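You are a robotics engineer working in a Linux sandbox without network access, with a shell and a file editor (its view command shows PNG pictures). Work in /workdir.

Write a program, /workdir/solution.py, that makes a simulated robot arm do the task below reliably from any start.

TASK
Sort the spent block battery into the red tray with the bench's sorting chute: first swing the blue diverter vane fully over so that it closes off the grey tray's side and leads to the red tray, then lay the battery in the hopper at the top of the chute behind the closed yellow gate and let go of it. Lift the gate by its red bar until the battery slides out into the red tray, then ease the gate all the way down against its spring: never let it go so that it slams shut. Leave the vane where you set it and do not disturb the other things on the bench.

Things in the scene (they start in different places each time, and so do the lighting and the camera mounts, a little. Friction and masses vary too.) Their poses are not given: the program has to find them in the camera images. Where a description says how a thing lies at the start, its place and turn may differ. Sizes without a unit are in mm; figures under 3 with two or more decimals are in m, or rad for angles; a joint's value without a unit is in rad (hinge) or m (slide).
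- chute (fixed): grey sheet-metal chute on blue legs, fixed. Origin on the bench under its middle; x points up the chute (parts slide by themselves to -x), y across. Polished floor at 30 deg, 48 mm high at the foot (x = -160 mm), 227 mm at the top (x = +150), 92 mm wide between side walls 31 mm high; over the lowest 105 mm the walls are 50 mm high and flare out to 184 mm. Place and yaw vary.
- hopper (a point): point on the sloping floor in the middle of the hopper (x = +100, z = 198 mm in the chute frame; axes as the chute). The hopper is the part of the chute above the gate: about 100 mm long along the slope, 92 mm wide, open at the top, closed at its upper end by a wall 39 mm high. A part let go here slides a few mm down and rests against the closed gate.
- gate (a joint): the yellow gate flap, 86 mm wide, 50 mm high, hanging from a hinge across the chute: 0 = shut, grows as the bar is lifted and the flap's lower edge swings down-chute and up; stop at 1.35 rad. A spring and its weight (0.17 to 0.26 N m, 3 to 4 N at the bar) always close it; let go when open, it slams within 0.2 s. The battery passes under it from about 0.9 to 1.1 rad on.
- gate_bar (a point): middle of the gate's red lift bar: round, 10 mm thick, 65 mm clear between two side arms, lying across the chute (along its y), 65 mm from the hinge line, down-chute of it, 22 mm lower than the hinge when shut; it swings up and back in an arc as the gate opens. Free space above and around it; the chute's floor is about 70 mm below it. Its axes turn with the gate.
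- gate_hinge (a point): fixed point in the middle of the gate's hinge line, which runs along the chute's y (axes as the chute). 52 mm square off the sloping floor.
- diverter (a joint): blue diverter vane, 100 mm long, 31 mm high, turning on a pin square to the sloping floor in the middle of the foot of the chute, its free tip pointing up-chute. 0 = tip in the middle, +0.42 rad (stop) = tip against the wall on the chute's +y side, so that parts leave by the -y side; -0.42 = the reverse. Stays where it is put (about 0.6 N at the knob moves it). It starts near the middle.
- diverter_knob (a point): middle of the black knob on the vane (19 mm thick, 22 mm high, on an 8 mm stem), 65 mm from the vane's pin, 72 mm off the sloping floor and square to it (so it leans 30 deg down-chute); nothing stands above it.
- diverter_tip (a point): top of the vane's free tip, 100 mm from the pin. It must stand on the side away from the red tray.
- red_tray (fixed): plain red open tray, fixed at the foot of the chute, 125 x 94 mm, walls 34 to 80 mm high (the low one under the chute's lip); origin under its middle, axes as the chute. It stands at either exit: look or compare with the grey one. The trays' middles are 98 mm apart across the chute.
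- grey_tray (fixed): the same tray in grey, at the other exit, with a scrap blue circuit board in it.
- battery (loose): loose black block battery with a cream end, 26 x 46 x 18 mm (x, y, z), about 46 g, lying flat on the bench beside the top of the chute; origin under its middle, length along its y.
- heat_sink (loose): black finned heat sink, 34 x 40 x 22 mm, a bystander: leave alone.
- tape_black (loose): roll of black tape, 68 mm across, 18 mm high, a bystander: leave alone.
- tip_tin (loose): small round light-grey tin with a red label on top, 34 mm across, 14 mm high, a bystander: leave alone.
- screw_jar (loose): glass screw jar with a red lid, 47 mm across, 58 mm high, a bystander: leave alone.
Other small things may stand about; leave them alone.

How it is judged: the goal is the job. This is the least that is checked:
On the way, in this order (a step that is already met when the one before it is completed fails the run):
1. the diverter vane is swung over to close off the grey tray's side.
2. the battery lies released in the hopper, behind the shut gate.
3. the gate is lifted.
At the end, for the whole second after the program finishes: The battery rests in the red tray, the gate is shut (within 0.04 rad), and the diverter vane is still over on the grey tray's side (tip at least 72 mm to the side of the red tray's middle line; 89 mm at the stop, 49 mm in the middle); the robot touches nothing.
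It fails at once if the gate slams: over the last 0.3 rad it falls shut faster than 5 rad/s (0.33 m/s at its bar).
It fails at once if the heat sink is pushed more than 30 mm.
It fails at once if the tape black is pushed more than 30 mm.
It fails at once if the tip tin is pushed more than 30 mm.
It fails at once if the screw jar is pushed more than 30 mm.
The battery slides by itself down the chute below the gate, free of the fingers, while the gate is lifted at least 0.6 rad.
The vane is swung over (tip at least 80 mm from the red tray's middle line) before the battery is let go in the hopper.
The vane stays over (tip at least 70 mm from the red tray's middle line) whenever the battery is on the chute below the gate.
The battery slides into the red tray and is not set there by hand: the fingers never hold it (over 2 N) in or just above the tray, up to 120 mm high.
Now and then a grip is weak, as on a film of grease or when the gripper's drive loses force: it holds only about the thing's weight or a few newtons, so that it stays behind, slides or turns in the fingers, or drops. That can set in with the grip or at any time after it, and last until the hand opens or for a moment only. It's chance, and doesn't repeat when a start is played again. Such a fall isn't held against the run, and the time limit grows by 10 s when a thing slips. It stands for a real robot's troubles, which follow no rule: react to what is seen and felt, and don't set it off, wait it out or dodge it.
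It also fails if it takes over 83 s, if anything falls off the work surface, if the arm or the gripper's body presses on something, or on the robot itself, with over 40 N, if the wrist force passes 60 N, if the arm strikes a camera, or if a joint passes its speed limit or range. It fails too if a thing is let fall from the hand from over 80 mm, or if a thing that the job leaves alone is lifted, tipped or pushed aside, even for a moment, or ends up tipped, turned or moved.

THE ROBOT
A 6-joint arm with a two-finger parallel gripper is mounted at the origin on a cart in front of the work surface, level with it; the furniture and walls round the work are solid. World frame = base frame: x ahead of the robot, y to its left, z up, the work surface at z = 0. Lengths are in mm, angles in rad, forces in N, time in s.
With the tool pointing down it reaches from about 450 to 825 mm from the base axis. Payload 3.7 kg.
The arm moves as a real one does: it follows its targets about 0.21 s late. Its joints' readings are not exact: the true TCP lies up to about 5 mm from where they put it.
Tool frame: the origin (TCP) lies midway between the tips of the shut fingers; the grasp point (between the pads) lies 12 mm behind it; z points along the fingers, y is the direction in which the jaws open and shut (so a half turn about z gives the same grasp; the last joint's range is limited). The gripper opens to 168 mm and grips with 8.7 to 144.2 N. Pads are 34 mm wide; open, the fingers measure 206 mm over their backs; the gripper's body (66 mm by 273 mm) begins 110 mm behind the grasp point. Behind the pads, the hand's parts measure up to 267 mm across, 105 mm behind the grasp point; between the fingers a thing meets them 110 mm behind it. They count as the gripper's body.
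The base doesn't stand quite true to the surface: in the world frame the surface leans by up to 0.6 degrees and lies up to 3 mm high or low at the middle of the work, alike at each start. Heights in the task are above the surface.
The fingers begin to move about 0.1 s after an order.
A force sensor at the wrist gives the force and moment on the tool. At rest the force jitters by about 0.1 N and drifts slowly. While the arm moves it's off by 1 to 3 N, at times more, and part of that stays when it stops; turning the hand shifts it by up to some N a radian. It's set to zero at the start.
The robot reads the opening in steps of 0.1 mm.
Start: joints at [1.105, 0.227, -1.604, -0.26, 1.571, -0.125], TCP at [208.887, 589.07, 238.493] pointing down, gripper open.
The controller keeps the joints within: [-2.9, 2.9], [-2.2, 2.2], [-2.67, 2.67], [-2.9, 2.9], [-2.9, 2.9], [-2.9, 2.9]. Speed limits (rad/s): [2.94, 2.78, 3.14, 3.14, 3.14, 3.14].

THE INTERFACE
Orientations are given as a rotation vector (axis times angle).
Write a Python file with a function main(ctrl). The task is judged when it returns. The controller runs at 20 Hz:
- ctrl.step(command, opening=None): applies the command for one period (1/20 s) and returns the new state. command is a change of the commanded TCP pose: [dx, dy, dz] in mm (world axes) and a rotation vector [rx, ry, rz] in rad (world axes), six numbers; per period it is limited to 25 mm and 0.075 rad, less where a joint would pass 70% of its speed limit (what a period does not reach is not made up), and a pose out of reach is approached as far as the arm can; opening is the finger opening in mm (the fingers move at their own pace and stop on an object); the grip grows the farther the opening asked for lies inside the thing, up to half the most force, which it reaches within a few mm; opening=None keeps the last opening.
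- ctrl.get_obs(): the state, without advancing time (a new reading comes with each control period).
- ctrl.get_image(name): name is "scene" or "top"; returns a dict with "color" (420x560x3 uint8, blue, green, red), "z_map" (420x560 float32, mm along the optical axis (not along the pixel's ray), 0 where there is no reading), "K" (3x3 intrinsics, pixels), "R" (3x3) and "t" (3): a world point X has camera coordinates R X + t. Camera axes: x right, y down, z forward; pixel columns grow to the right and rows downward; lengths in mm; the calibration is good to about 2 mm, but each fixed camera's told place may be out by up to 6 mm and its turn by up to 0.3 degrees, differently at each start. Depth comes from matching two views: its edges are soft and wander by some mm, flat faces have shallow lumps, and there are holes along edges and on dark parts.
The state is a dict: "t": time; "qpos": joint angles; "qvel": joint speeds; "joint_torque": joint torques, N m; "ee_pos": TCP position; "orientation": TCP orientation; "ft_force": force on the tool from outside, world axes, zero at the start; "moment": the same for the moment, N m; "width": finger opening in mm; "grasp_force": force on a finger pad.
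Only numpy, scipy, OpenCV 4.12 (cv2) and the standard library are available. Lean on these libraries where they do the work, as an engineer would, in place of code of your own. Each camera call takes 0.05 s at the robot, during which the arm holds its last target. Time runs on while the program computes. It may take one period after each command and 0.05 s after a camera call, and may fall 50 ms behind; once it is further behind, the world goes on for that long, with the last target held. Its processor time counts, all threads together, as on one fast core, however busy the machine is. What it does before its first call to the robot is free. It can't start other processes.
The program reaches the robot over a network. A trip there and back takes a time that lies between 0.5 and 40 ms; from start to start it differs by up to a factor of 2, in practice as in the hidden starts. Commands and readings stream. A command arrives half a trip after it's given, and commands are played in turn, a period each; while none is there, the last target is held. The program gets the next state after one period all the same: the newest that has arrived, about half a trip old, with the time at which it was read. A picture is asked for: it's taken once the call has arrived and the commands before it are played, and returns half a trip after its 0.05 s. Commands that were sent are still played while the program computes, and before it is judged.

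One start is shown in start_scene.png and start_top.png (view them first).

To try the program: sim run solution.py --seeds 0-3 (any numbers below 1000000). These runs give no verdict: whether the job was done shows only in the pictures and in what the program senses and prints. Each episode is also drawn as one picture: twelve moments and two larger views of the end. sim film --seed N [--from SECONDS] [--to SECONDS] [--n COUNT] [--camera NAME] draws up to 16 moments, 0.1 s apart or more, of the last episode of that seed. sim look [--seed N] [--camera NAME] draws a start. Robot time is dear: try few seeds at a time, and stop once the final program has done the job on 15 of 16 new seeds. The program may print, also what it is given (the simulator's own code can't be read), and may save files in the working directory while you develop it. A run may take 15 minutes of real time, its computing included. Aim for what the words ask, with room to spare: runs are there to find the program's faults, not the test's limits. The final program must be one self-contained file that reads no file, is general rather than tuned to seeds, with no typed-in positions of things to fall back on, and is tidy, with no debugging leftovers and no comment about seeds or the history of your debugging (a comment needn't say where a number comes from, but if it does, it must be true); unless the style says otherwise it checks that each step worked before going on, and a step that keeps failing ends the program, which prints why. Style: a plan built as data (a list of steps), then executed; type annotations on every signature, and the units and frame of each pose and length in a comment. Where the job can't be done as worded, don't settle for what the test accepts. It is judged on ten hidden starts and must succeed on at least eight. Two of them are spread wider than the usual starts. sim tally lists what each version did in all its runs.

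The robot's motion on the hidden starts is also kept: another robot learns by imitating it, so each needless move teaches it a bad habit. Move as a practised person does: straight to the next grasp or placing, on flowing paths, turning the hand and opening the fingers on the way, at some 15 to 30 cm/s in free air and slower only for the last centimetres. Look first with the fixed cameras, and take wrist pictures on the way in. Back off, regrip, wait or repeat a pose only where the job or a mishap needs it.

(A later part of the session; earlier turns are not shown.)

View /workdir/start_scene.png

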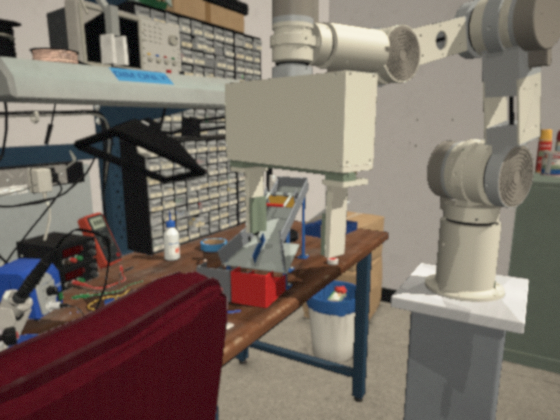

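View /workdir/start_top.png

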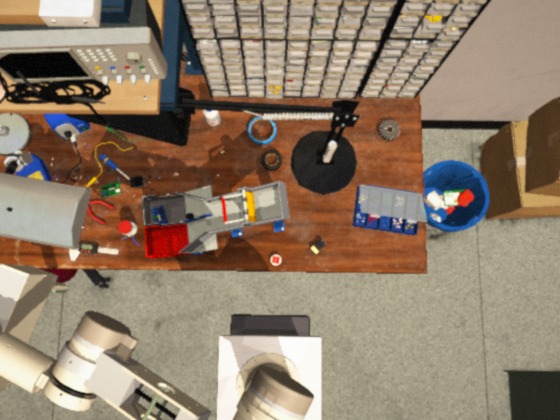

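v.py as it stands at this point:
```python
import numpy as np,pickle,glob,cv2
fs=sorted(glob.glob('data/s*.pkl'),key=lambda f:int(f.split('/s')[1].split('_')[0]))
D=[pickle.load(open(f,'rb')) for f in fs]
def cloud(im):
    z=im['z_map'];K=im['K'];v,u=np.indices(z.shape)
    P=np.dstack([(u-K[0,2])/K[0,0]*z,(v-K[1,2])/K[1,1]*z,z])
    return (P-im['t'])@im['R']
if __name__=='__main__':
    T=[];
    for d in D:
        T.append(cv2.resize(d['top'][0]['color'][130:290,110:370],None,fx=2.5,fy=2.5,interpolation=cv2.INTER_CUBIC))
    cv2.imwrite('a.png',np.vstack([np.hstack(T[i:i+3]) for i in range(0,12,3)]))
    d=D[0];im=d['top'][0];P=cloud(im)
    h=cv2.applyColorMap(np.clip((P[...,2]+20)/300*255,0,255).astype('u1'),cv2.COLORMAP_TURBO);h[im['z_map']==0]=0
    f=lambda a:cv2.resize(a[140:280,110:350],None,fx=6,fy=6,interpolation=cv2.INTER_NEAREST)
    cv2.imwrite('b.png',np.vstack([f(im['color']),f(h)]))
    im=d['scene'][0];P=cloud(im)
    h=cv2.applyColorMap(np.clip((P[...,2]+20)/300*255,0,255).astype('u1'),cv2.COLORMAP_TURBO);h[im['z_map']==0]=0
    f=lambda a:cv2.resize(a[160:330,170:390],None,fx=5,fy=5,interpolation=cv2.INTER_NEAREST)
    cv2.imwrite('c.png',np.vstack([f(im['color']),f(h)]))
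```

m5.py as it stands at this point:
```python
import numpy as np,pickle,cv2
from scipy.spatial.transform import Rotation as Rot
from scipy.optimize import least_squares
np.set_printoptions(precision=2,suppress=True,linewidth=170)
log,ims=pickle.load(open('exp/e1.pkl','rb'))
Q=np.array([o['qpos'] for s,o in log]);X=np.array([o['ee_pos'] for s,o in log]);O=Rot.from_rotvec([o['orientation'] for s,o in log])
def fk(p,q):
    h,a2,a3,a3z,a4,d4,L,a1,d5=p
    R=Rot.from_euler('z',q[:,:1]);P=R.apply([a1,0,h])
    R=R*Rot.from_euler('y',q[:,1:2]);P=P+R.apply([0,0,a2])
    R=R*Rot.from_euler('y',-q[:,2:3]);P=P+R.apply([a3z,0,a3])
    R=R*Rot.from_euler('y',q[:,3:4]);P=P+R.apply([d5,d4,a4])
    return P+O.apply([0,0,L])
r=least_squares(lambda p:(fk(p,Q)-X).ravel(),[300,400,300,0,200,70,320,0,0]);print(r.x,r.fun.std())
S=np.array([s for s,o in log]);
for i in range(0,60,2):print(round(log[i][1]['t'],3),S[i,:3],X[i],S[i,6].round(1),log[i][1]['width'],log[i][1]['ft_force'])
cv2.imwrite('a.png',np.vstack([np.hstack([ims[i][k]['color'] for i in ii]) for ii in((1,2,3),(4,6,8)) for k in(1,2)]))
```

```bash
cd /workdir; cat > solution.py <<'E'
"""Sort the block battery into the red tray with the sorting chute.

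Units: mm, rad, N, s.  Frames:
  arm frame     the base frame, as the arm's own readings give it;
  camera world  the base frame, as the top camera's calibration gives it (some mm off the arm frame);
  chute frame   origin on the bench under the chute's middle, x up the chute, y across, z up;
  tool frame    origin at the TCP, z along the fingers, y along the jaws' travel.
Positions and poses are in the chute frame unless their comment names another.

A pose is the vector (x, y, z, turn, tilt, lean, opening): the TCP in mm, three angles in rad and the
finger opening in mm.  At zero angles the hand points down with its jaws along the chute.  `turn` is
about the vertical, `tilt` lays the hand back down-chute, and `lean` lays it over to -y about the
jaws' axis.
"""
from __future__ import annotations

from dataclasses import dataclass
from itertools import product
from typing import Any, Callable, Iterator, Sequence

import cv2
import numpy as np
from scipy import ndimage
from scipy.optimize import least_squares
from scipy.spatial.transform import Rotation

Array = np.ndarray

# ---- The robot (lengths in mm) ----
PERIOD = 0.05                    # s
REACH = (400.0, 825.0)           # ring round the base axis that is searched, camera world
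WRIST_BEHIND_TCP = 313.4         # along the tool's z
WRIST_LINK = 230.2               # from joint 4 to the wrist centre
WRIST_SIDE_OFFSET = 78.0         # of the wrist centre from the arm's plane
JOINT4_MIN_RADIUS = 175.0        # from the base axis; nearer, the arm folds onto itself
JOINT6_LIMIT = 2.75              # rad, with a margin
BODY_CENTRE = np.array([0.0, 0.0, -189.5])   # the gripper's body as a box, tool frame
BODY_HALF = np.array([33.0, 136.5, 67.5])    # its half sizes, tool frame
PAD_HALF_WIDTH = 17.0
FINGER_THICKNESS = 19.0
HAND_DOWN = Rotation.from_matrix([[0, 1, 0], [1, 0, 0], [0, 0, -1]])   # tool axes at zero angles

# ---- The chute and the battery (lengths in mm, chute frame) ----
SLOPE = np.radians(30.0)
UP_CHUTE = np.array([np.cos(SLOPE), 0.0, np.sin(SLOPE)])
OFF_FLOOR = np.array([-np.sin(SLOPE), 0.0, np.cos(SLOPE)])
ACROSS = np.array([0.0, 1.0, 0.0])
UP = np.array([0.0, 0.0, 1.0])
HINGE = np.array([37.2, 0.0, 222.0])
BAR_RADIUS = 65.0                # from the hinge line
BAR_DROOP = np.arcsin(22.0 / BAR_RADIUS)     # rad below the horizontal, gate shut
BAR_THICKNESS = 10.0
HOPPER_MIDDLE = HINGE - 52.0 * OFF_FLOOR + 51.0 * UP_CHUTE   # on the floor
KNOB_ARM = 65.0                  # from the vane's pin
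KNOB_RADIUS = 9.5
KNOB_CENTRED = np.array([-130.0, 0.0, 148.0])
KNOB_AT_STOP = KNOB_ARM * np.sin(0.42)       # |y| of the knob with the vane fully over
TRAY_MIDDLE = np.array([-222.0, 49.0])       # x and |y|
TRAY_HALF = np.array([58.0, 42.0])           # inside
CHUTE_BLOCKS = (                 # boxes that hold the trays and the chute: x from, x to, |y|, top
    (-290.0, -65.0, 100.0, 160.0), (-65.0, 60.0, 56.0, 232.0), (60.0, 152.0, 50.0, 262.0))
BATTERY_WIDTH, BATTERY_LENGTH, BATTERY_HEIGHT = 26.0, 46.0, 18.0
CREAM_LENGTH = 13.0              # of the battery's cream end

# ---- The motion (lengths in mm, speeds in mm/s) ----
FAST, NEAR, GENTLE, FEELING = 260.0, 120.0, 50.0, 16.0
TURN_RATE = 1.1                  # rad/s
CLEARANCE = 11.0                 # kept between the hand and other things at the battery
TIP_GAP = 4.0                    # between the fingertips and the bench at a grasp
JAW_SPARE = 24.0                 # opening beyond the battery's size on the way in
SQUEEZE = 4.0                    # opening asked for inside the battery
KNOB_TILT = np.radians(15.0)
BAR_TILT = np.radians(38.0)      # the lower finger carries the bar over its whole arc
BAR_DEPTH = 17.0                 # of the bar behind the fingertips
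BAR_OPENING = 34.0
GATE_OPEN = 1.18                 # rad
GATE_RATE = 1.2                  # rad/s
BESIDE_CHUTE = np.array([-80.0, -95.0, 215.0])   # TCP from which hopper and bench stay in view


class StepFailed(Exception):
    """A step did not work; the message says why."""


def pose(point: Sequence[float], turn: float = 0.0, tilt: float = 0.0, lean: float = 0.0,
         opening: float = 0.0) -> Array:
    """Build a pose from a TCP position (mm), angles (rad) and an opening (mm)."""
    return np.array([*point, turn, tilt, lean, opening], dtype=float)


def shifted(base: Array, by: Array, opening: float | None = None) -> Array:
    """The pose `base` moved by `by` (mm), with another opening (mm) if one is given."""
    return pose(base[:3] + by, *base[3:6], base[6] if opening is None else opening)


def hand_axes(hand: Array) -> Rotation:
    """The tool's axes in the chute frame at a pose."""
    return Rotation.from_euler("ZYX", [hand[3], -hand[4], hand[5]]) * HAND_DOWN


def heading(angle: float) -> Array:
    """The level unit vector `angle` (rad) from the x axis."""
    return np.array([np.cos(angle), np.sin(angle), 0.0])


def bar_centre(gate: float) -> Array:
    """The middle of the lift bar (mm) at a gate angle (rad)."""
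    return HINGE + BAR_RADIUS * np.array([-np.cos(gate - BAR_DROOP), 0.0, np.sin(gate - BAR_DROOP)])


@dataclass(frozen=True)
class Frame:
    """The axes and the origin (mm) of one frame within an outer one."""
    axes: Rotation
    origin: Array

    def outward(self, points: Array) -> Array:
        """Points (mm) of this frame in the outer frame."""
        return self.axes.apply(points) + self.origin

    def inward(self, points: Array) -> Array:
        """Points (mm) of the outer frame in this frame."""
        return self.axes.inv().apply(points - self.origin)


@dataclass(frozen=True)
class Battery:
    """Where the battery lies on the bench."""
    centre: Array    # mm, under its middle
    yaw: float       # rad, of its length


# =====================================================================================================
# Seeing
# =====================================================================================================
class View:
    """A picture from the top camera, measured in a frame that is given in the camera world."""

    def __init__(self, image: dict[str, Any], frame: Frame) -> None:
        self.bgr = image["color"]
        self.depth = image["z_map"]                                      # mm along the optical axis
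        self.eye = frame.inward(-image["R"].T @ image["t"])              # mm
        self.to_pixel = image["K"] @ image["R"] @ frame.axes.as_matrix()
        rows, cols = np.indices(self.depth.shape, dtype=np.float32)
        to_ray = np.linalg.inv(self.to_pixel).astype(np.float32)
        self.rays = cv2.transform(cv2.merge([cols, rows, np.ones_like(rows)]), to_ray)

    def cloud(self) -> Array:
        """The point (mm) seen in each pixel; NaN where there is no reading."""
        depth = np.where(self.depth > 0, self.depth, np.float32(np.nan))
        return self.eye.astype(np.float32) + self.rays * depth[..., None]

    def at_height(self, pixels: Array, z: float) -> Array:
        """Where the rays of the masked pixels cross the height z (mm)."""
        rays = self.rays[pixels]
        return self.eye + rays * ((z - self.eye[2]) / rays[:, 2:])

    def sample(self, layer: Array, points: Array) -> Array:
        """The values of an image layer at a two-dimensional array of points (mm)."""
        pixels = (points - self.eye) @ self.to_pixel.T
        pixels = (pixels[..., :2] / pixels[..., 2:]).astype(np.float32)
        return cv2.remap(layer, pixels, None, cv2.INTER_LINEAR)

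    def patch(self, centre: Array, half: Sequence[float], along: Array = heading(0.0)) -> tuple[Array, Array]:
        """Points (mm) 2 mm apart on a rectangle that spans `along` and y, and their colours."""
        first, second = np.meshgrid(np.arange(-half[0], half[0] + 1, 2.0),
                                    np.arange(-half[1], half[1] + 1, 2.0), indexing="ij")
        points = centre + first[..., None] * along + second[..., None] * ACROSS
        return points, self.sample(self.bgr, points)


def is_red(bgr: Array) -> Array:
    """Pure red, as against the orange-brown of the bench."""
    blue, green, red = cv2.split(bgr.astype(np.float32))
    return (red > 1.8 * np.maximum(blue, green)) & (np.abs(green - blue) < 0.15 * red) & (red > 50)


def is_cream(bgr: Array) -> Array:
    """The pale yellow of the battery's end."""
    hue, saturation, value = cv2.split(cv2.cvtColor(bgr, cv2.COLOR_BGR2HSV))
    return (hue >= 18) & (hue <= 42) & (saturation > 45) & (saturation < 185) & (value > 80)


def is_black(bgr: Array) -> Array:
    """Dark and colourless, as against the bench in shadow."""
    blue, green, red = cv2.split(bgr.astype(np.float32))
    return (np.maximum(red, green) < 95) & (np.abs(red - blue) < 0.3 * red + 8)


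def blobs(mask: Array, least: int) -> Iterator[Array]:
    """The masks of the connected parts with at least `least` pixels, the largest first."""
    _, labels, stats, _ = cv2.connectedComponentsWithStats(mask.astype(np.uint8))
    for label in 1 + np.argsort(-stats[1:, cv2.CC_STAT_AREA]):
        if stats[label, cv2.CC_STAT_AREA] >= least:
            yield labels == label


def within_reach(cloud: Array) -> Array:
    """Which points (mm, about the base) lie in the ring that the arm works in."""
    radius = np.hypot(cloud[..., 0], cloud[..., 1])
    return (radius > REACH[0]) & (radius < REACH[1])


def find_bench(image: dict[str, Any]) -> Frame:
    """The bench's plane, as a frame at the base axis in the camera world."""
    cloud = View(image, Frame(Rotation.identity(), np.zeros(3))).cloud()
    points = cloud[within_reach(cloud) & (np.abs(cloud[..., 2]) < 25)].astype(float)
    if len(points) < 2000:
        raise StepFailed("the bench is not in view")
    terms = np.c_[points[:, :2], np.ones(len(points))]
    plane = np.array([0.0, 0.0, np.median(points[:, 2])])
    for band in (12.0, 7.0, 5.0, 4.0):   # mm
        near = np.abs(terms @ plane - points[:, 2]) < band
        plane = np.linalg.lstsq(terms[near], points[near, 2], rcond=None)[0]
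    return Frame(Rotation.from_rotvec([plane[1], -plane[0], 0.0]), plane[2] * UP)


def find_chute(image: dict[str, Any]) -> Frame:
    """The chute frame in the camera world, from the red bar that lies beside the yellow flap."""
    bench = find_bench(image)
    view = View(image, bench)
    cloud = view.cloud()                 # mm, bench frame, as all points here
    yellow = cv2.inRange(cv2.cvtColor(view.bgr, cv2.COLOR_BGR2HSV), (15, 140, 60), (35, 255, 255)) > 0
    raised = within_reach(cloud) & (np.abs(cloud[..., 2] - 200.0) < 50.0)
    flap = next(blobs(yellow & raised, 30), None)
    if flap is None:
        raise StepFailed("the yellow gate is not in view")
    flap_centre = np.median(cloud[flap], axis=0)
    shut = bar_centre(0.0)
    red = is_red(view.bgr)
    red[red] = np.linalg.norm(view.at_height(red, shut[2]) - flap_centre, axis=1) < 120.0
    redness = np.clip(view.bgr[..., 2].astype(np.float32) - view.bgr[..., 1] - 30, 0, None)
    for blob in blobs(red, 15):
        blob = cv2.dilate(blob.astype(np.uint8), np.ones((3, 3), np.uint8)) > 0
        points = view.at_height(blob, shut[2])
        centre = np.average(points, axis=0, weights=redness[blob])
        spread, directions = np.linalg.eigh(np.cov(points[:, :2].T, aweights=redness[blob]))
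        if np.sqrt(spread[0]) < 6.0 and 15.0 < np.sqrt(spread[1]) < 26.0:   # mm: thin and long
            up_chute = directions[:, 0] * np.sign(directions[:, 0] @ (flap_centre - centre)[:2])
            yaw = Rotation.from_euler("z", np.arctan2(up_chute[1], up_chute[0]))
            return Frame(bench.axes * yaw, bench.outward(centre - yaw.apply(shut)))
    raise StepFailed("the gate's red bar is not in view")


def tray_colours(view: View, side: float) -> Array:
    """The colours inside the tray on the +y (1) or -y (-1) side."""
    return view.patch(np.array([TRAY_MIDDLE[0], side * TRAY_MIDDLE[1], 12.0]), TRAY_HALF)[1]


def find_red_side(view: View) -> float:
    """1 if the red tray stands on the +y side, else -1."""
    left, right = (is_red(tray_colours(view, side)).mean() for side in (1.0, -1.0))
    if abs(left - right) < 0.3:
        raise StepFailed("cannot tell which tray is the red one")
    return float(np.sign(left - right))


def find_knob(view: View) -> float:
    """The y (mm) of the vane's knob: the darkest spot on its arc."""
    points, colours = view.patch(KNOB_CENTRED, (16.0, 44.0))
    value = cv2.GaussianBlur(colours.max(axis=2).astype(np.float32), (0, 0), 1.5)
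    if value.min() > 0.5 * np.median(value):
        raise StepFailed("the vane's knob is not in view")
    darkest = points.reshape(-1, 3)[value.argmin()]
    knob = (value < value.min() + 25) & (np.linalg.norm(points - darkest, axis=2) < 1.5 * KNOB_RADIUS)
    return float(points[knob][:, 1].mean())


def battery_in_hopper(view: View) -> bool:
    """Whether something black lies on the hopper's floor."""
    colours = view.patch(HOPPER_MIDDLE + 14.0 * OFF_FLOOR - 14.0 * UP_CHUTE, (34.0, 36.0), UP_CHUTE)[1]
    value = colours.max(axis=2)
    dark = is_black(colours) & (value < 0.45 * np.percentile(value, 80))
    return bool(ndimage.binary_opening(dark, np.ones((4, 4))).sum() > 40)


def battery_in_tray(view: View, side: float) -> bool:
    """Whether something black or cream lies in the red tray."""
    colours = tray_colours(view, side)
    return bool(ndimage.binary_opening(is_black(colours) | is_cream(colours), np.ones((3, 3))).sum() > 40)


def on_chute(points: Array, margin: float) -> Array:
    """Which points (mm) lie within `margin` (mm) of the chute and the trays, seen from above."""
    x, y = points[..., 0], np.abs(points[..., 1])
    return np.any([(x > start - margin) & (x < end + margin) & (y < half + margin)
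                   for start, end, half, _ in CHUTE_BLOCKS], axis=0)


def find_battery(view: View) -> Battery:
    """The battery on the bench: a black-and-cream outline is fitted round each cream spot."""
    height = cv2.medianBlur(np.nan_to_num(view.cloud()[..., 2], nan=99.0), 3)   # mm
    low = (height > -8.0) & (height < 45.0)
    cream, black = is_cream(view.bgr) & low, is_black(view.bgr) & (height < 120.0)
    cream[cream] = np.linalg.norm(view.at_height(cream, 0.0) - HOPPER_MIDDLE * [1, 1, 0], axis=1) < 400.0
    layers = cv2.GaussianBlur(np.dstack([cream, black]).astype(np.float32), (0, 0), 0.6)

    # The outline, in mm from the middle of the cream end: its two colours count for it, its rim against.
    along, side = (grid.ravel() for grid in np.meshgrid(np.arange(-12.0, 47.0, 3.0), np.arange(-18.0, 19.0, 3.0)))
    inside = ((np.abs(side) < BATTERY_WIDTH / 2) & (along > -CREAM_LENGTH / 2)
              & (along < BATTERY_LENGTH - CREAM_LENGTH / 2))
    cream_end = inside & (along < CREAM_LENGTH / 2)
    black_end = inside & ~cream_end
    rim = ~inside / (~inside).sum()
    weights = np.c_[0.4 * cream_end / cream_end.sum() - 0.3 * rim, 0.6 * black_end / black_end.sum() - 0.5 * rim]

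    def best_fit(spot: Array, shifts: Array, yaws: Array) -> tuple[float, Array, float]:
        """Score, cream end's middle (mm) and yaw (rad) of the best of these placings."""
        x, y, yaw = (grid.reshape(-1, 1) for grid in np.meshgrid(spot[0] + shifts, spot[1] + shifts, yaws))
        points = np.dstack([x + along * np.cos(yaw) - side * np.sin(yaw),
                            y + along * np.sin(yaw) + side * np.cos(yaw),
                            np.full((len(x), len(along)), spot[2])])
        scores = np.einsum("ijk,jk->i", view.sample(layers, points), weights)
        best = scores.argmax()
        return float(scores[best]), np.array([x[best, 0], y[best, 0], spot[2]]), float(yaw[best, 0])

    spots = [view.at_height(blob, BATTERY_HEIGHT - 3.0).mean(axis=0) for blob in blobs(cream, 8)]
    fits = [best_fit(spot, np.zeros(1), np.radians(np.arange(0, 360, 8)))
            for spot in spots if not on_chute(spot, 0.0)]
    score, spot, yaw = max(fits, key=lambda fit: fit[0], default=(0.0, np.zeros(3), 0.0))
    if score < 0.3:
        raise StepFailed("the battery is not to be seen on the bench")
    _, spot, yaw = best_fit(spot, np.arange(-3.0, 3.5, 1.0), yaw + np.radians(np.arange(-12, 13, 2)))
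    return Battery(spot * [1, 1, 0] + heading(yaw) * (BATTERY_LENGTH - CREAM_LENGTH) / 2, yaw)


def find_hand_offset(image: dict[str, Any], tool: Frame) -> Array:
    """How far (mm, base axes) the camera sees the gripper's body from where the arm frame has it."""
    view = View(image, Frame(tool.axes, tool.outward(BODY_CENTRE)))
    cloud = view.cloud()                 # mm from the body's centre, tool axes
    points = cloud[np.all(np.abs(cloud) < BODY_HALF + 20.0, axis=2)].astype(float)
    points = points[(np.hypot(points[:, 0], points[:, 1]) > 50.0) & (points[:, 2] < BODY_HALF[2] - 20.0)]
    if len(points) < 500:
        raise StepFailed("the gripper is not in view")
    fit = least_squares(lambda offset: (np.abs(points - offset) - BODY_HALF).max(axis=1),
                        np.zeros(3), loss="cauchy", f_scale=2.0, xtol=1e-3)
    return tool.axes.apply(fit.x)


# =====================================================================================================
# Choosing a grasp
# =====================================================================================================
def box_points(centre: Sequence[float], half: Sequence[float]) -> Array:
    """Points at most 10 mm apart on the faces of a box (mm, tool frame)."""
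    ticks = [np.linspace(-1.0, 1.0, int(size / 5.0) + 2) for size in half]
    points = np.stack(np.meshgrid(*ticks), axis=-1).reshape(-1, 3)
    return centre + points[np.abs(points).max(axis=1) == 1.0] * half


class Surroundings:
    """A map of what stands round the top of the chute, other than the battery."""
    CELL = 3.0                               # mm
    CORNER = np.array([-320.0, -420.0])      # mm, x and y of the first cell
    SIZE = (320, 280)                        # cells
    BODY = box_points(BODY_CENTRE, BODY_HALF)
    FINGER = box_points((0.0, 0.0, -60.0), (PAD_HALF_WIDTH, FINGER_THICKNESS / 2, 60.0))

    def __init__(self, view: View, battery: Battery, chute_in_arm: Frame) -> None:
        self.chute_in_arm = chute_in_arm
        cloud = view.cloud()
        smooth = cv2.medianBlur(np.nan_to_num(cloud[..., 2]), 3)
        solid = np.abs(cloud[..., 2] - smooth) < 15.0
        points, heights = cloud[solid], smooth[solid]
        is_battery = np.linalg.norm(points[:, :2] - battery.centre[:2], axis=1) < 38.0
        # The depth smears the chute's edges outward, so its known shape stands in for it.
        is_thing = (heights > 8.0) & ~is_battery & ~on_chute(points, 35.0)
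        top = np.full(self.SIZE, -100.0, np.float32)
        np.maximum.at(top, self.cells(points[is_thing]), heights[is_thing])
        x, y = np.indices(self.SIZE) * self.CELL + self.CORNER[:, None, None]
        for start, end, half, height in CHUTE_BLOCKS:
            top[(x > start) & (x < end) & (np.abs(y) < half)] = height
        self.top = cv2.dilate(top, self.disc(CLEARANCE))     # mm, widened by the clearance
        bench = np.zeros(self.SIZE, np.uint8)
        bench[self.cells(points[(np.abs(heights) < 8.0) | is_battery])] = 1
        bench = cv2.morphologyEx(bench, cv2.MORPH_CLOSE, self.disc(9.0))
        self.bare = cv2.erode(bench, self.disc(45.0)) > 0    # where the battery could be set down

    def disc(self, radius: float) -> Array:
        """A round kernel of this radius (mm)."""
        size = 2 * round(radius / self.CELL) + 1
        return cv2.getStructuringElement(cv2.MORPH_ELLIPSE, (size, size))

    def cells(self, points: Array) -> tuple[Array, Array]:
        """The map's cells under points (mm); those outside fall on its border."""
        index = np.rint((points[..., :2] - self.CORNER) / self.CELL).astype(int)
        return tuple(np.clip(index, 0, np.array(self.SIZE) - 1).T)

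    def reachable(self, hand: Array) -> bool:
        """Whether the arm takes up a pose without folding too far or running out of wrist turn."""
        tool_x, _, tool_z = (self.chute_in_arm.axes * hand_axes(hand)).as_matrix().T
        wrist = self.chute_in_arm.outward(hand[:3]) - WRIST_BEHIND_TCP * tool_z   # mm, arm frame
        swing = np.arctan2(wrist[1], wrist[0]) - np.arcsin(min(1.0, WRIST_SIDE_OFFSET / np.hypot(*wrist[:2])))
        link = np.cross(tool_z, heading(swing + np.pi / 2))
        link /= np.linalg.norm(link)
        joint6 = np.arctan2(np.cross(link, tool_x) @ tool_z, link @ tool_x)
        return (wrist - WRIST_LINK * link) @ heading(swing) > JOINT4_MIN_RADIUS and abs(joint6) < JOINT6_LIMIT

    def allows(self, hand: Array) -> bool:
        """Whether the hand can come straight down to a pose."""
        finger_offset = (hand[6] + FINGER_THICKNESS) / 2 * ACROSS     # mm, tool frame
        shape = np.vstack([self.BODY, self.FINGER + finger_offset, self.FINGER - finger_offset])
        points = hand_axes(hand).apply(shape) + hand[:3]
        return bool(np.all(points[:, 2] > self.top[self.cells(points)] + CLEARANCE)) and self.reachable(hand)


def grasp_pose(centre: Array, turn: float, lean: float, opening: float) -> Array:
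    """The pose that brings the pads' lowest part to a battery whose middle is over `centre` (mm)."""
    sideways = heading(turn + np.pi / 2) * PAD_HALF_WIDTH * np.sin(lean)
    height = TIP_GAP + PAD_HALF_WIDTH * abs(np.sin(lean))
    return pose(centre + sideways + height * UP, turn, 0.0, lean, opening)


def choose_grasp(around: Surroundings, centre: Array, jaw_yaw: float, size: float) -> Array | None:
    """The plainest free grasp of a battery, `size` (mm) across in the direction `jaw_yaw` (rad)."""
    square = jaw_yaw % np.pi
    options = product((square, square - np.pi), np.radians([0, -6, 6, -12, 12]), np.radians(np.arange(-10, 36, 5)))
    for turn, skew, lean in sorted(options, key=lambda o: 0.15 * abs(o[0]) + 2.0 * abs(o[1]) + abs(o[2])):
        grasp = grasp_pose(centre, turn + skew, lean, size + JAW_SPARE)
        if around.allows(grasp):
            return grasp
    return None


def choose_clear_spot(around: Surroundings, battery: Battery, grasp: Array) -> tuple[Array, Array]:
    """Where to set down a battery held by its ends at `grasp`, and the grasp across it there."""
    steps = np.arange(-160.0, 161.0, 20.0)   # mm
    spots = [battery.centre + [dx, dy, 0.0] for dx, dy in product(steps, steps)]
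    spots = [spot for spot in spots if around.bare[around.cells(spot)]]
    turns = np.radians(np.arange(75, 136, 15))
    options = sorted(product(spots, turns),
                     key=lambda o: np.linalg.norm(o[0] - battery.centre) + 60.0 * abs(o[1] - grasp[3]))
    for spot, turn in options:
        set_down = grasp_pose(spot, turn, grasp[5], grasp[6])
        regrasp = grasp_pose(spot, turn - np.pi / 2, 0.0, BATTERY_WIDTH + JAW_SPARE)
        if around.allows(regrasp) and all(
                around.allows(start + share * (set_down - start))
                for start in (regrasp, grasp) for share in (1.0, 0.75, 0.5, 0.25)):
            return set_down, regrasp
    raise StepFailed("there is no room for the hand to grasp the battery across its width")


# =====================================================================================================
# Moving
# =====================================================================================================
class Arm:
    """Moves the hand through poses in the chute frame."""

    def __init__(self, ctrl: Any, state: dict[str, Any]) -> None:
        self.ctrl = ctrl
        self.state = state
        self.target = self.tool()                             # the last command, arm frame
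        self.opening = float(state["width"])                  # mm, the last command
        self.chute = Frame(Rotation.identity(), np.zeros(3))  # the chute frame in the arm frame

    def tool(self) -> Frame:
        """The measured tool frame in the arm frame."""
        return Frame(Rotation.from_rotvec(self.state["orientation"]), np.array(self.state["ee_pos"]))

    def commanded(self) -> Array:
        """The pose last commanded."""
        turn, pitch, lean = (self.chute.axes.inv() * self.target.axes * HAND_DOWN.inv()).as_euler("ZYX")
        return pose(self.chute.inward(self.target.origin), turn, -pitch, lean, self.opening)

    def position(self) -> Array:
        """The measured TCP (mm)."""
        return self.chute.inward(self.state["ee_pos"])

    def force(self) -> Array:
        """The force on the tool (N, chute axes)."""
        return self.chute.axes.inv().apply(self.state["ft_force"])

    def step(self, hand: Array) -> None:
        """Command a pose for one period."""
        target = Frame(self.chute.axes * hand_axes(hand), self.chute.outward(hand[:3]))
        change = np.r_[target.origin - self.target.origin, (target.axes * self.target.axes.inv()).as_rotvec()]
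        self.target, self.opening = target, float(hand[6])
        self.state = self.ctrl.step(change, self.opening)

    def hold(self, seconds: float, opening: float | None = None) -> None:
        """Keep the pose, with another opening (mm) if one is given."""
        hand = shifted(self.commanded(), np.zeros(3), opening)
        for _ in range(round(seconds / PERIOD)):
            self.step(hand)

    def move(self, legs: Sequence[tuple[Array, float]], stop: Callable[[], bool] | None = None,
             blend: float = 0.35) -> bool:
        """Flow through (pose, speed in mm/s) legs, rounding corners over `blend` seconds.

        Returns True if `stop` ended the move early.
        """
        poses = np.array([self.commanded()] + [hand for hand, _ in legs])
        change = np.diff(poses, axis=0)
        seconds = np.maximum(np.linalg.norm(change[:, :3], axis=1) / [speed for _, speed in legs],
                             np.linalg.norm(change[:, 3:6], axis=1) / TURN_RATE)
        times = np.r_[0.0, np.cumsum(seconds + 1e-3)]
        window = round(blend / PERIOD)
        ticks = np.arange(2 - window, np.ceil(times[-1] / PERIOD) + window) * PERIOD
        path = np.column_stack([np.convolve(np.interp(ticks, times, column), np.ones(window) / window, "valid")
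                                for column in poses.T])
        for hand in path:
            self.step(hand)
            if stop is not None and stop():
                return True
        return False

    def stay(self) -> None:
        """Take back the part of the command that the arm has not followed yet."""
        hand = self.commanded()
        self.step(shifted(hand, self.position() - hand[:3]))

    def touch(self, legs: Sequence[tuple[Array, float]], direction: Array, limit: float) -> bool:
        """Follow legs until something resists `direction` by `limit` (N); True if it did."""
        readings = [self.force()] * 8

        def resisted() -> bool:
            readings.append(self.force())
            return (np.median(readings[-12:-2], axis=0) - readings[-1]) @ direction > limit

        touched = self.move(legs, resisted, blend=0.25)
        for _ in range(5):   # the arm is still catching up
            if not touched:
                self.hold(PERIOD)
                touched = resisted()
        if touched:
            self.stay()
        return touched


# =====================================================================================================
# The job
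# =====================================================================================================
class Job:
    """What is known about the scene, and the actions and checks that the plan is made of."""

    def __init__(self, ctrl: Any) -> None:
        self.ctrl = ctrl
        self.arm = Arm(ctrl, ctrl.get_obs())
        self.chute: Frame                    # the chute frame in the camera world
        self.red_side = 0.0                  # 1 or -1: the red tray's side in y
        self.knob_y = 0.0                    # mm
        self.grasp = np.zeros(7)             # the pose at which the battery is grasped next
        self.detour: tuple[Array, Array] | None = None   # set-down pose and second grasp, if needed
        self.grip_width = 0.0                # mm, of the battery in the fingers
        self.in_hopper = False
        self.bar_grip = np.zeros(7)          # the pose that holds the bar with the gate shut
        self.gate = 0.0                      # rad, as commanded
        self.free_force = np.zeros(3)        # N, chute axes: the wrist's reading before the bar is held

    # ---- Looking ----
    def look(self) -> View:
        """A new picture from the top camera."""
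        return View(self.ctrl.get_image("top"), self.chute)

    def survey(self) -> None:
        """Find the chute, the red tray, the knob and the battery."""
        image = self.ctrl.get_image("top")
        self.chute = find_chute(image)
        self.arm.chute = Frame(self.chute.axes, self.chute.origin * [1, 1, 0])   # the bench is at z = 0
        view = View(image, self.chute)
        self.red_side = find_red_side(view)
        self.knob_y = find_knob(view)
        self.plan_pick(view)

    def plan_pick(self, view: View) -> None:
        """Choose a grasp across the battery, the only one that fits into the hopper.

        Where the chute leaves the wide hand no room for it, the battery is first taken clear by its ends.
        """
        battery = find_battery(view)
        around = Surroundings(view, battery, self.arm.chute)
        self.detour = None
        grasp = choose_grasp(around, battery.centre, battery.yaw + np.pi / 2, BATTERY_WIDTH)
        if grasp is None:
            grasp = choose_grasp(around, battery.centre, battery.yaw, BATTERY_LENGTH)
            if grasp is None:
                raise StepFailed("the hand has no room to reach the battery")
            self.detour = choose_clear_spot(around, battery, grasp)
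        self.grasp = grasp

    def align_camera(self) -> None:
        """Tie the camera world to the arm frame by finding the gripper in a picture."""
        image = self.ctrl.get_image("top")
        self.arm.state = self.ctrl.get_obs()
        offset = find_hand_offset(image, self.arm.tool())
        if np.linalg.norm(offset) > 30.0:
            raise StepFailed("the gripper is not where the arm's readings put it")
        self.arm.chute = Frame(self.chute.axes, self.chute.origin - offset)

    # ---- The vane ----
    def pushing(self, knob_y: float) -> Array:
        """The pose in which the side of the shut fingers meets the knob at `knob_y` (mm)."""
        y = knob_y + self.red_side * (KNOB_RADIUS + PAD_HALF_WIDTH)
        return pose(KNOB_CENTRED + [0.0, y, -11.0], tilt=KNOB_TILT)

    def over_knob(self) -> Array:
        """The pose from which the fingers come down beside the knob."""
        return shifted(self.pushing(self.knob_y + 9.0 * self.red_side), np.array([-10.0, 0.0, 45.0]))

    def reach_knob(self) -> None:
        """Swing in low and close to the base, which keeps the wide hand from under the bench's lamp."""
        start, goal = self.arm.commanded(), self.over_knob()
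        start_xy, goal_xy = (self.arm.chute.outward(hand[:3])[:2] for hand in (start, goal))   # mm, arm frame
        first, last = np.arctan2(start_xy[1], start_xy[0]), np.arctan2(goal_xy[1], goal_xy[0])
        legs = []
        for bearing_share, radius, share in ((0.25, 470.0, 0.25), (0.7, 445.0, 0.6)):   # radius in mm
            via = start + share * (goal - start)
            via[:3] = self.arm.chute.inward(radius * heading(first + bearing_share * (last - first)) + 190.0 * UP)
            legs.append((via, FAST))
        self.arm.move(legs + [(goal, FAST)])

    def swing_vane(self) -> None:
        """Push the knob towards the grey tray's side until the vane's stop is felt."""
        self.align_camera()
        push = -self.red_side * ACROSS
        beside = self.pushing(self.knob_y + 9.0 * self.red_side)
        at_stop = self.pushing(-self.red_side * KNOB_AT_STOP)
        felt = self.arm.touch([(beside, NEAR), (shifted(at_stop, -6.0 * push), 70.0),
                               (shifted(at_stop, 9.0 * push), FEELING)], push, 4.0)
        short = (at_stop[:3] - self.arm.position()) @ push   # mm
        if not felt or short > 7.0:
            raise StepFailed("the vane's stop was not felt where it should be")
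        self.align_camera()

    def off_knob(self) -> list[tuple[Array, float]]:
        """Legs that take the fingers up from the knob without dragging it back."""
        here = self.arm.commanded()
        return [(shifted(here, np.array([-8.0, 9.0 * self.red_side, 18.0])), NEAR),
                (shifted(here, np.array([-5.0, 9.0 * self.red_side, 55.0])), FAST)]

    def check_vane(self, view: View) -> None:
        """The knob must stand at the grey tray's side."""
        if -self.red_side * find_knob(view) < KNOB_AT_STOP - 6.0:
            raise StepFailed("the vane is not over on the grey tray's side")

    def find_knob_again(self) -> None:
        """Stand aside, see where the knob is now and come back over it."""
        self.stand_aside()
        self.knob_y = find_knob(self.look())
        self.arm.move([(self.over_knob(), FAST)])

    def stand_aside(self) -> None:
        """Rise and go beside the chute, out of the camera's way."""
        here = self.arm.commanded()
        over_chute = on_chute(here[:3], 25.0) and here[2] > 100.0
        height = max(here[2] + 60.0, 300.0 if here[0] > -60.0 else 0.0) if over_chute else max(here[2], 190.0)
        risen = shifted(here, (height - here[2]) * UP)
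        out = pose([here[0], min(here[1], BESIDE_CHUTE[1] - 15.0), height], *here[3:6] / 2, here[6])
        self.arm.move([(risen, FAST), (out, FAST), (pose(BESIDE_CHUTE), FAST)])
        self.arm.hold(0.25)

    # ---- The battery ----
    def come_down(self, legs: list[tuple[Array, float]], grasp: Array) -> None:
        """Follow legs and go on down to a pose at the bench, stopping short if something is met."""
        legs = legs + [(shifted(grasp, 14.0 * UP), 0.7 * FAST), (grasp, GENTLE)]
        rest = self.arm.force()
        if self.arm.move(legs, lambda: self.arm.position()[2] < 60.0 and (self.arm.force() - rest)[2] > 8.0):
            self.arm.stay()
            if self.arm.position()[2] > grasp[2] + 7.0:
                raise StepFailed("the fingers met something above the bench")

    def reach_battery(self) -> None:
        """Pass along the near side of the chute and come down round the battery."""
        if self.in_hopper:
            return
        grasp = self.grasp
        legs = []
        if self.arm.commanded()[2] < BESIDE_CHUTE[2] - 30.0:
            legs = self.off_knob() + [(pose(BESIDE_CHUTE), FAST)]
        corner = pose([min(grasp[0], 190.0), min(grasp[1], BESIDE_CHUTE[1] - 15.0), 205.0], *grasp[3:])
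        self.come_down(legs + [(corner, FAST), (shifted(grasp, 160.0 * UP), FAST)], grasp)

    def close_on_battery(self, sizes: tuple[float, float]) -> None:
        """Close until the fingers stop; they must hold something within `sizes` (mm)."""
        arm = self.arm
        arm.hold(0.1)
        for _ in range(30):
            before = arm.state["width"]
            arm.hold(PERIOD, max(arm.opening - 4.0, before - 12.0, 0.0))
            if before < sizes[0] or (arm.state["grasp_force"] > 5.0 and before - arm.state["width"] < 0.3):
                break
        self.grip_width = arm.state["width"]
        if not sizes[0] < self.grip_width < sizes[1]:
            raise StepFailed(f"the fingers closed to {self.grip_width:.0f} mm, not on the battery")
        arm.hold(PERIOD, self.grip_width - SQUEEZE)

    def battery_lost(self) -> bool:
        """Whether the fingers have closed in on where the battery was."""
        return self.arm.state["width"] < self.grip_width - 0.7 * SQUEEZE and self.arm.state["grasp_force"] < 1.0

    def carry(self, legs: list[tuple[Array, float]]) -> None:
        """Follow legs with the grip kept, and stop if the battery slips out."""
        grip = self.arm.opening
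        if self.arm.move([(shifted(hand, np.zeros(3), grip), speed) for hand, speed in legs], self.battery_lost):
            raise StepFailed("the battery slipped out of the fingers")

    def take_battery_clear(self) -> None:
        """If need be, set the battery down where the hand has room, and turn to grasp it across."""
        if self.detour is None or self.in_hopper:
            return
        set_down, regrasp = self.detour
        self.close_on_battery((BATTERY_LENGTH - 5.0, BATTERY_LENGTH + 8.0))
        here = self.arm.commanded()
        set_down = shifted(set_down, (here[2] - set_down[2]) * UP)
        self.carry([(shifted(here, 14.0 * UP), NEAR), (shifted(set_down, 14.0 * UP), 0.7 * FAST), (set_down, GENTLE)])
        self.arm.hold(0.15)
        self.arm.hold(0.2, set_down[6])
        self.come_down([(shifted(set_down, 22.0 * UP), NEAR), (shifted(regrasp, 22.0 * UP, set_down[6]), NEAR)],
                       regrasp)
        self.grasp, self.detour = regrasp, None

    def grasp_battery(self) -> None:
        """Close across the battery."""
        if not self.in_hopper:
            self.close_on_battery((BATTERY_HEIGHT - 3.0, BATTERY_WIDTH + 7.0))

    def lay_battery(self) -> None:
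        """Carry the battery over the hopper's end wall, lower it onto the floor and let go."""
        if self.in_hopper:
            return
        arm, here = self.arm, self.arm.commanded()
        lean = here[5]
        down = pose(HOPPER_MIDDLE + here[2] * OFF_FLOOR + 32.0 * np.sin(lean) * ACROSS,
                    0.0, SLOPE, lean, here[6])
        above = shifted(down, 75.0 * OFF_FLOOR)
        over_wall = pose([155.0, (here[1] + down[1]) / 2, 305.0], 0.15 * here[3], 0.6 * SLOPE, lean)
        self.carry([(shifted(here, 25.0 * UP), NEAR), (shifted(here, 165.0 * UP), FAST),
                    (pose([max(here[0] - 15.0, 200.0), here[1], 280.0], 0.45 * here[3], 0.0, lean), FAST),
                    (over_wall, FAST), (above, FAST), (shifted(down, 22.0 * OFF_FLOOR), NEAR)])
        felt = arm.touch([(shifted(down, 5.0 * OFF_FLOOR), GENTLE), (shifted(down, -7.0 * OFF_FLOOR), FEELING)],
                         -OFF_FLOOR, 3.0)
        if (arm.position() - down[:3]) @ OFF_FLOOR > 28.0:
            raise StepFailed("the hand met the hopper's rim")
        if not felt:
            raise StepFailed("the hopper's floor was not felt")
        arm.hold(0.25, self.grip_width + 7.0)

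    def at_bar(self) -> Array:
        """The pose with the shut gate's bar between the open fingers."""
        hand = pose(bar_centre(0.0), tilt=BAR_TILT, opening=BAR_OPENING)
        return shifted(hand, hand_axes(hand).apply(BAR_DEPTH * UP))

    def reach_bar(self) -> None:
        """Come out of the hopper, over the hinge and down round the bar."""
        here, goal = self.arm.commanded(), self.at_bar()
        before = shifted(goal, hand_axes(goal).apply(-42.0 * UP))
        if self.in_hopper:
            legs = [(shifted(before, 25.0 * UP), FAST)]
        else:
            rise = 85.0 - (here[:3] - HOPPER_MIDDLE) @ OFF_FLOOR     # mm
            legs = [(shifted(here, 25.0 * OFF_FLOOR), NEAR), (shifted(here, rise * OFF_FLOOR), FAST)]
        rest = self.arm.force()
        if self.arm.move(legs + [(before, FAST), (goal, 0.7 * NEAR)],
                         lambda: (self.arm.force() - rest) @ OFF_FLOOR > 12.0):
            self.arm.stay()
            raise StepFailed("the fingers met something on the way to the bar")
        self.arm.hold(0.2)

    def check_hopper(self) -> None:
        """The battery must be seen behind the gate."""
        if not battery_in_hopper(self.look()):
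            raise StepFailed("the battery is not in the hopper")

    def find_battery_again(self) -> None:
        """Stand aside and see where the battery has got to."""
        self.arm.hold(0.2, max(self.arm.opening, self.arm.state["width"] + 7.0))
        self.stand_aside()
        view = self.look()
        self.in_hopper = battery_in_hopper(view)
        if not self.in_hopper:
            self.plan_pick(view)

    # ---- The gate ----
    def grasp_bar(self) -> None:
        """Close on the bar, giving way to it so that both fingers meet it together."""
        arm = self.arm
        self.free_force = arm.force()
        hand = arm.commanded()
        jaws = hand_axes(hand).apply(ACROSS)
        for _ in range(40):
            hand[6] = max(hand[6] - (4.0 if hand[6] > 20.0 else 1.0), BAR_THICKNESS - 1.0)
            load = (arm.force() - self.free_force) @ jaws    # N
            hand[:3] += np.clip(0.03 * load, -0.6, 0.6) * jaws
            arm.step(hand)
            if arm.state["width"] < BAR_THICKNESS + 0.7 and abs(load) < 5.0:
                break
        arm.hold(0.1)
        self.bar_grip, self.gate = hand, 0.0

    def check_bar(self) -> None:
        """The bar must be between the pads."""
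        if abs(self.arm.state["width"] - BAR_THICKNESS) > 3.0 or self.arm.state["grasp_force"] < 1.0:
            raise StepFailed("the fingers do not hold the bar")

    def swing_gate(self, goal: float) -> None:
        """Take the bar along its arc to a gate angle (rad), giving way along the gate's arms."""
        arm, start = self.arm, self.gate
        ticks = max(4, round(abs(goal - start) / GATE_RATE * np.pi / 2 / PERIOD))
        for share in (1.0 - np.cos(np.linspace(0.0, np.pi, ticks + 1)[1:])) / 2:
            self.gate = start + share * (goal - start)
            outward = (bar_centre(self.gate) - HINGE) / BAR_RADIUS
            load = (arm.force() - self.free_force) @ outward     # N
            self.bar_grip[:3] += np.clip(0.02 * load, -0.4, 0.4) * outward
            arm.step(shifted(self.bar_grip, bar_centre(self.gate) - bar_centre(0.0)))

    def lift_gate(self) -> None:
        """Lift the gate and hold it until the battery has left the hopper."""
        self.swing_gate(GATE_OPEN)
        for _ in range(4):
            self.arm.hold(0.4)
            if not battery_in_hopper(self.look()):
                return
        raise StepFailed("the battery did not slide out of the hopper")

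    def lower_gate(self) -> None:
        """Ease the gate down until its seat is felt, then open the fingers gradually."""
        arm = self.arm
        self.swing_gate(0.04)
        closing = (bar_centre(0.0) - bar_centre(0.01)) / (0.01 * BAR_RADIUS)
        arm.touch([(shifted(arm.commanded(), 8.0 * closing), FEELING)], closing, 6.0)
        self.gate = 0.0
        for opening in np.linspace(BAR_THICKNESS, BAR_OPENING, 8):
            arm.hold(PERIOD, opening)

    def take_bar_again(self) -> None:
        """Put the gate down if it is up, let go, and line the fingers up with the bar afresh."""
        if self.gate > 0.0:
            self.lower_gate()
        self.arm.hold(0.3, BAR_OPENING)
        self.align_camera()
        self.arm.move([(self.at_bar(), GENTLE)])
        self.arm.hold(0.2)

    def withdraw(self) -> None:
        """Draw the fingers off the bar and rise up-chute, out of the camera's view of the trays."""
        here = self.arm.commanded()
        off = shifted(here, hand_axes(here).apply(-40.0 * UP))
        self.arm.move([(off, NEAR), (pose([20.0, 0.0, 310.0], opening=BAR_OPENING), FAST)])
        self.arm.hold(0.2)

    def check_result(self) -> None:
        """The battery must be seen in the red tray."""
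        if not battery_in_tray(self.look(), self.red_side):
            raise StepFailed("the battery is not to be seen in the red tray")


@dataclass(frozen=True)
class Step:
    """One step of the plan.  Its action and its check raise StepFailed if it did not work."""
    name: str
    action: Callable[[], None]
    check: Callable[[], None] | None = None
    recover: Callable[[], None] | None = None    # done after a failure
    resume_at: str | None = None                 # the step to go on from then; by default this one
    tries: int = 3


def build_plan(job: Job) -> list[Step]:
    """The whole job as a list of steps."""
    fetch_again = {"recover": job.find_battery_again, "resume_at": "reach the battery"}
    bar_again = {"recover": job.take_bar_again, "resume_at": "grasp the bar"}
    return [
        Step("survey the bench", job.survey),
        Step("reach the knob", job.reach_knob, tries=1),
        Step("swing the vane", job.swing_vane, recover=job.find_knob_again),
        Step("reach the battery", job.reach_battery, **fetch_again),
        Step("take the battery clear", job.take_battery_clear, **fetch_again),
        Step("grasp the battery", job.grasp_battery, **fetch_again),
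        Step("lay the battery in the hopper", job.lay_battery, **fetch_again),
        Step("reach the bar", job.reach_bar, job.check_hopper, **fetch_again),
        Step("grasp the bar", job.grasp_bar, job.check_bar, **bar_again),
        Step("lift the gate", job.lift_gate, **bar_again),
        Step("ease the gate down", job.lower_gate, tries=1),
        Step("withdraw", job.withdraw, job.check_result, tries=1),
    ]


def execute(plan: list[Step]) -> None:
    """Carry out the plan; a step that keeps failing, or a failed recovery, ends it."""
    names = [step.name for step in plan]
    failures = dict.fromkeys(names, 0)
    index = 0
    while index < len(plan):
        step = plan[index]
        try:
            step.action()
            if step.check is not None:
                step.check()
            index += 1
        except StepFailed as failure:
            failures[step.name] += 1
            print(f"{step.name}: {failure}")
            if step.recover is not None:
                step.recover()
            if failures[step.name] >= step.tries:
                raise StepFailed(f"could not {step.name}: {failure}") from failure
            index = names.index(step.resume_at or step.name)


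def main(ctrl: Any) -> None:
    """Do the job and say how it ended."""
    try:
        execute(build_plan(Job(ctrl)))
        print("Done: the battery is in the red tray.")
    except StepFailed as failure:
        print(f"Stopped: {failure}")
E
cat > t1.py <<'E'
from v import *
import solution as S,time
np.set_printoptions(precision=1,suppress=True,linewidth=170)
T=[]
for d in D:
  for im in d['top'][:2]:
    t=time.time();c=S.find_chute(im);v=S.View(im,c);t1=time.time();b=S.find_battery(v);t2=time.time();ar=S.Surroundings(v,b,S.Frame(c.axes,c.origin*[1,1,0]));t3=time.time()
    g=S.choose_grasp(ar,b.centre,b.yaw+np.pi/2,26);de=None
    if g is None:
        g=S.choose_grasp(ar,b.centre,b.yaw,46);de=S.choose_clear_spot(ar,b,g)
    f=lambda g:np.r_[g[:3],np.degrees(g[[3,5]])]
    print(c.origin,c.axes.as_euler('ZYX',degrees=True).round(2).tolist(),S.find_red_side(v),'knob %.1f'%S.find_knob(v),S.battery_in_hopper(v),S.battery_in_tray(v,S.find_red_side(v)),b.centre[:2],round(np.degrees(b.yaw)),f(g),de and [f(x) for x in de],np.diff([t,t1,t2,t3,time.time()]).round(2).tolist())
  x,y=np.indices(ar.SIZE)*3+ar.CORNER[:,None,None];o=v.sample(v.bgr,np.dstack([x,y,x*0+15]));o[(ar.top>0)]=o[ar.top>0]//2+np.uint8([0,0,120]);o[ar.bare]=o[ar.bare]//2+np.uint8([0,100,0])
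  o=cv2.resize(o,None,fx=3,fy=3)
  cv2.polylines(o,[cv2.boxPoints(((b.centre[1]+421,b.centre[0]+321),(26,46),-np.degrees(b.yaw))).astype('i4')],1,(255,255,0))
  T.append(o[330:780,160:640])
cv2.imwrite('a.png',np.vstack([np.hstack(T[i:i+4]) for i in(0,4,8)]))
log,ims=pickle.load(open('exp/e1.pkl','rb'))
for o,t,s in ims[1:]:
    t0=time.time();print(S.find_hand_offset(t,S.Frame(S.Rotation.from_rotvec(o['orientation']),o['ee_pos'])),time.time()-t0)
E
OMP_NUM_THREADS=1 python3 t1.py
```

View /workdir/a.png

```text
[497.4 -14.5   6.1] [-98.42, -0.38, 0.27] -1.0 knob -9.1 False False [211.2 -49. ] 150 [208.8 -47.3   7.   54.   10. ] None [0.06, 0.03, 0.04, 0.01]
[497.3 -14.5   6.2] [-98.4, -0.38, 0.24] -1.0 knob -9.2 False False [211.5 -48.9] 150 [209.1 -47.1   7.   54.   10. ] None [0.04, 0.02, 0.04, 0.01]
[554.3 101.4  -4.1] [-82.53, -0.2, 0.2] -1.0 knob 0.2 False False [276.1 -77.3] 94 [276.3 -71.5   9.8  -2.   20. ] None [0.04, 0.03, 0.04, 0.01]
[554.  101.5  -4.1] [-82.52, -0.16, 0.09] -1.0 knob 0.2 False False [275.5 -76.8] 94 [275.7 -71.    9.8  -2.   20. ] None [0.03, 0.03, 0.04, 0.01]
[547.4  74.4   9.1] [-96.82, -0.19, 0.34] -1.0 knob -0.6 False False [198.9 -55.9] 246 [198.9 -55.9   4.   66.    0. ] [array([218.9, -95.9,   4. ,  90. ,   0. ]), array([218.9, -95.9,   4. ,   0. ,   0. ])] [0.03, 0.02, 0.04, 0.02]
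[547.3  74.5   9. ] [-96.83, -0.18, 0.28] -1.0 knob -0.6 False False [199. -56.] 246 [199. -56.   4.  66.   0.] [array([219., -96.,   4.,  90.,   0.]), array([219., -96.,   4.,   0.,   0.])] [0.03, 0.02, 0.04, 0.03]
Traceback (most recent call last):
  File "/workdir/t1.py", line 10, in <module>
    g=S.choose_grasp(ar,b.centre,b.yaw,46);de=S.choose_clear_spot(ar,b,g)
                                              ~~~~~~~~~~~~~~~~~~~^^^^^^^^
  File "/workdir/solution.py", line 439, in choose_clear_spot
    raise StepFailed("there is no room for the hand to grasp the battery across its width")
solution.StepFailed: there is no room for the hand to grasp the battery across its width
```

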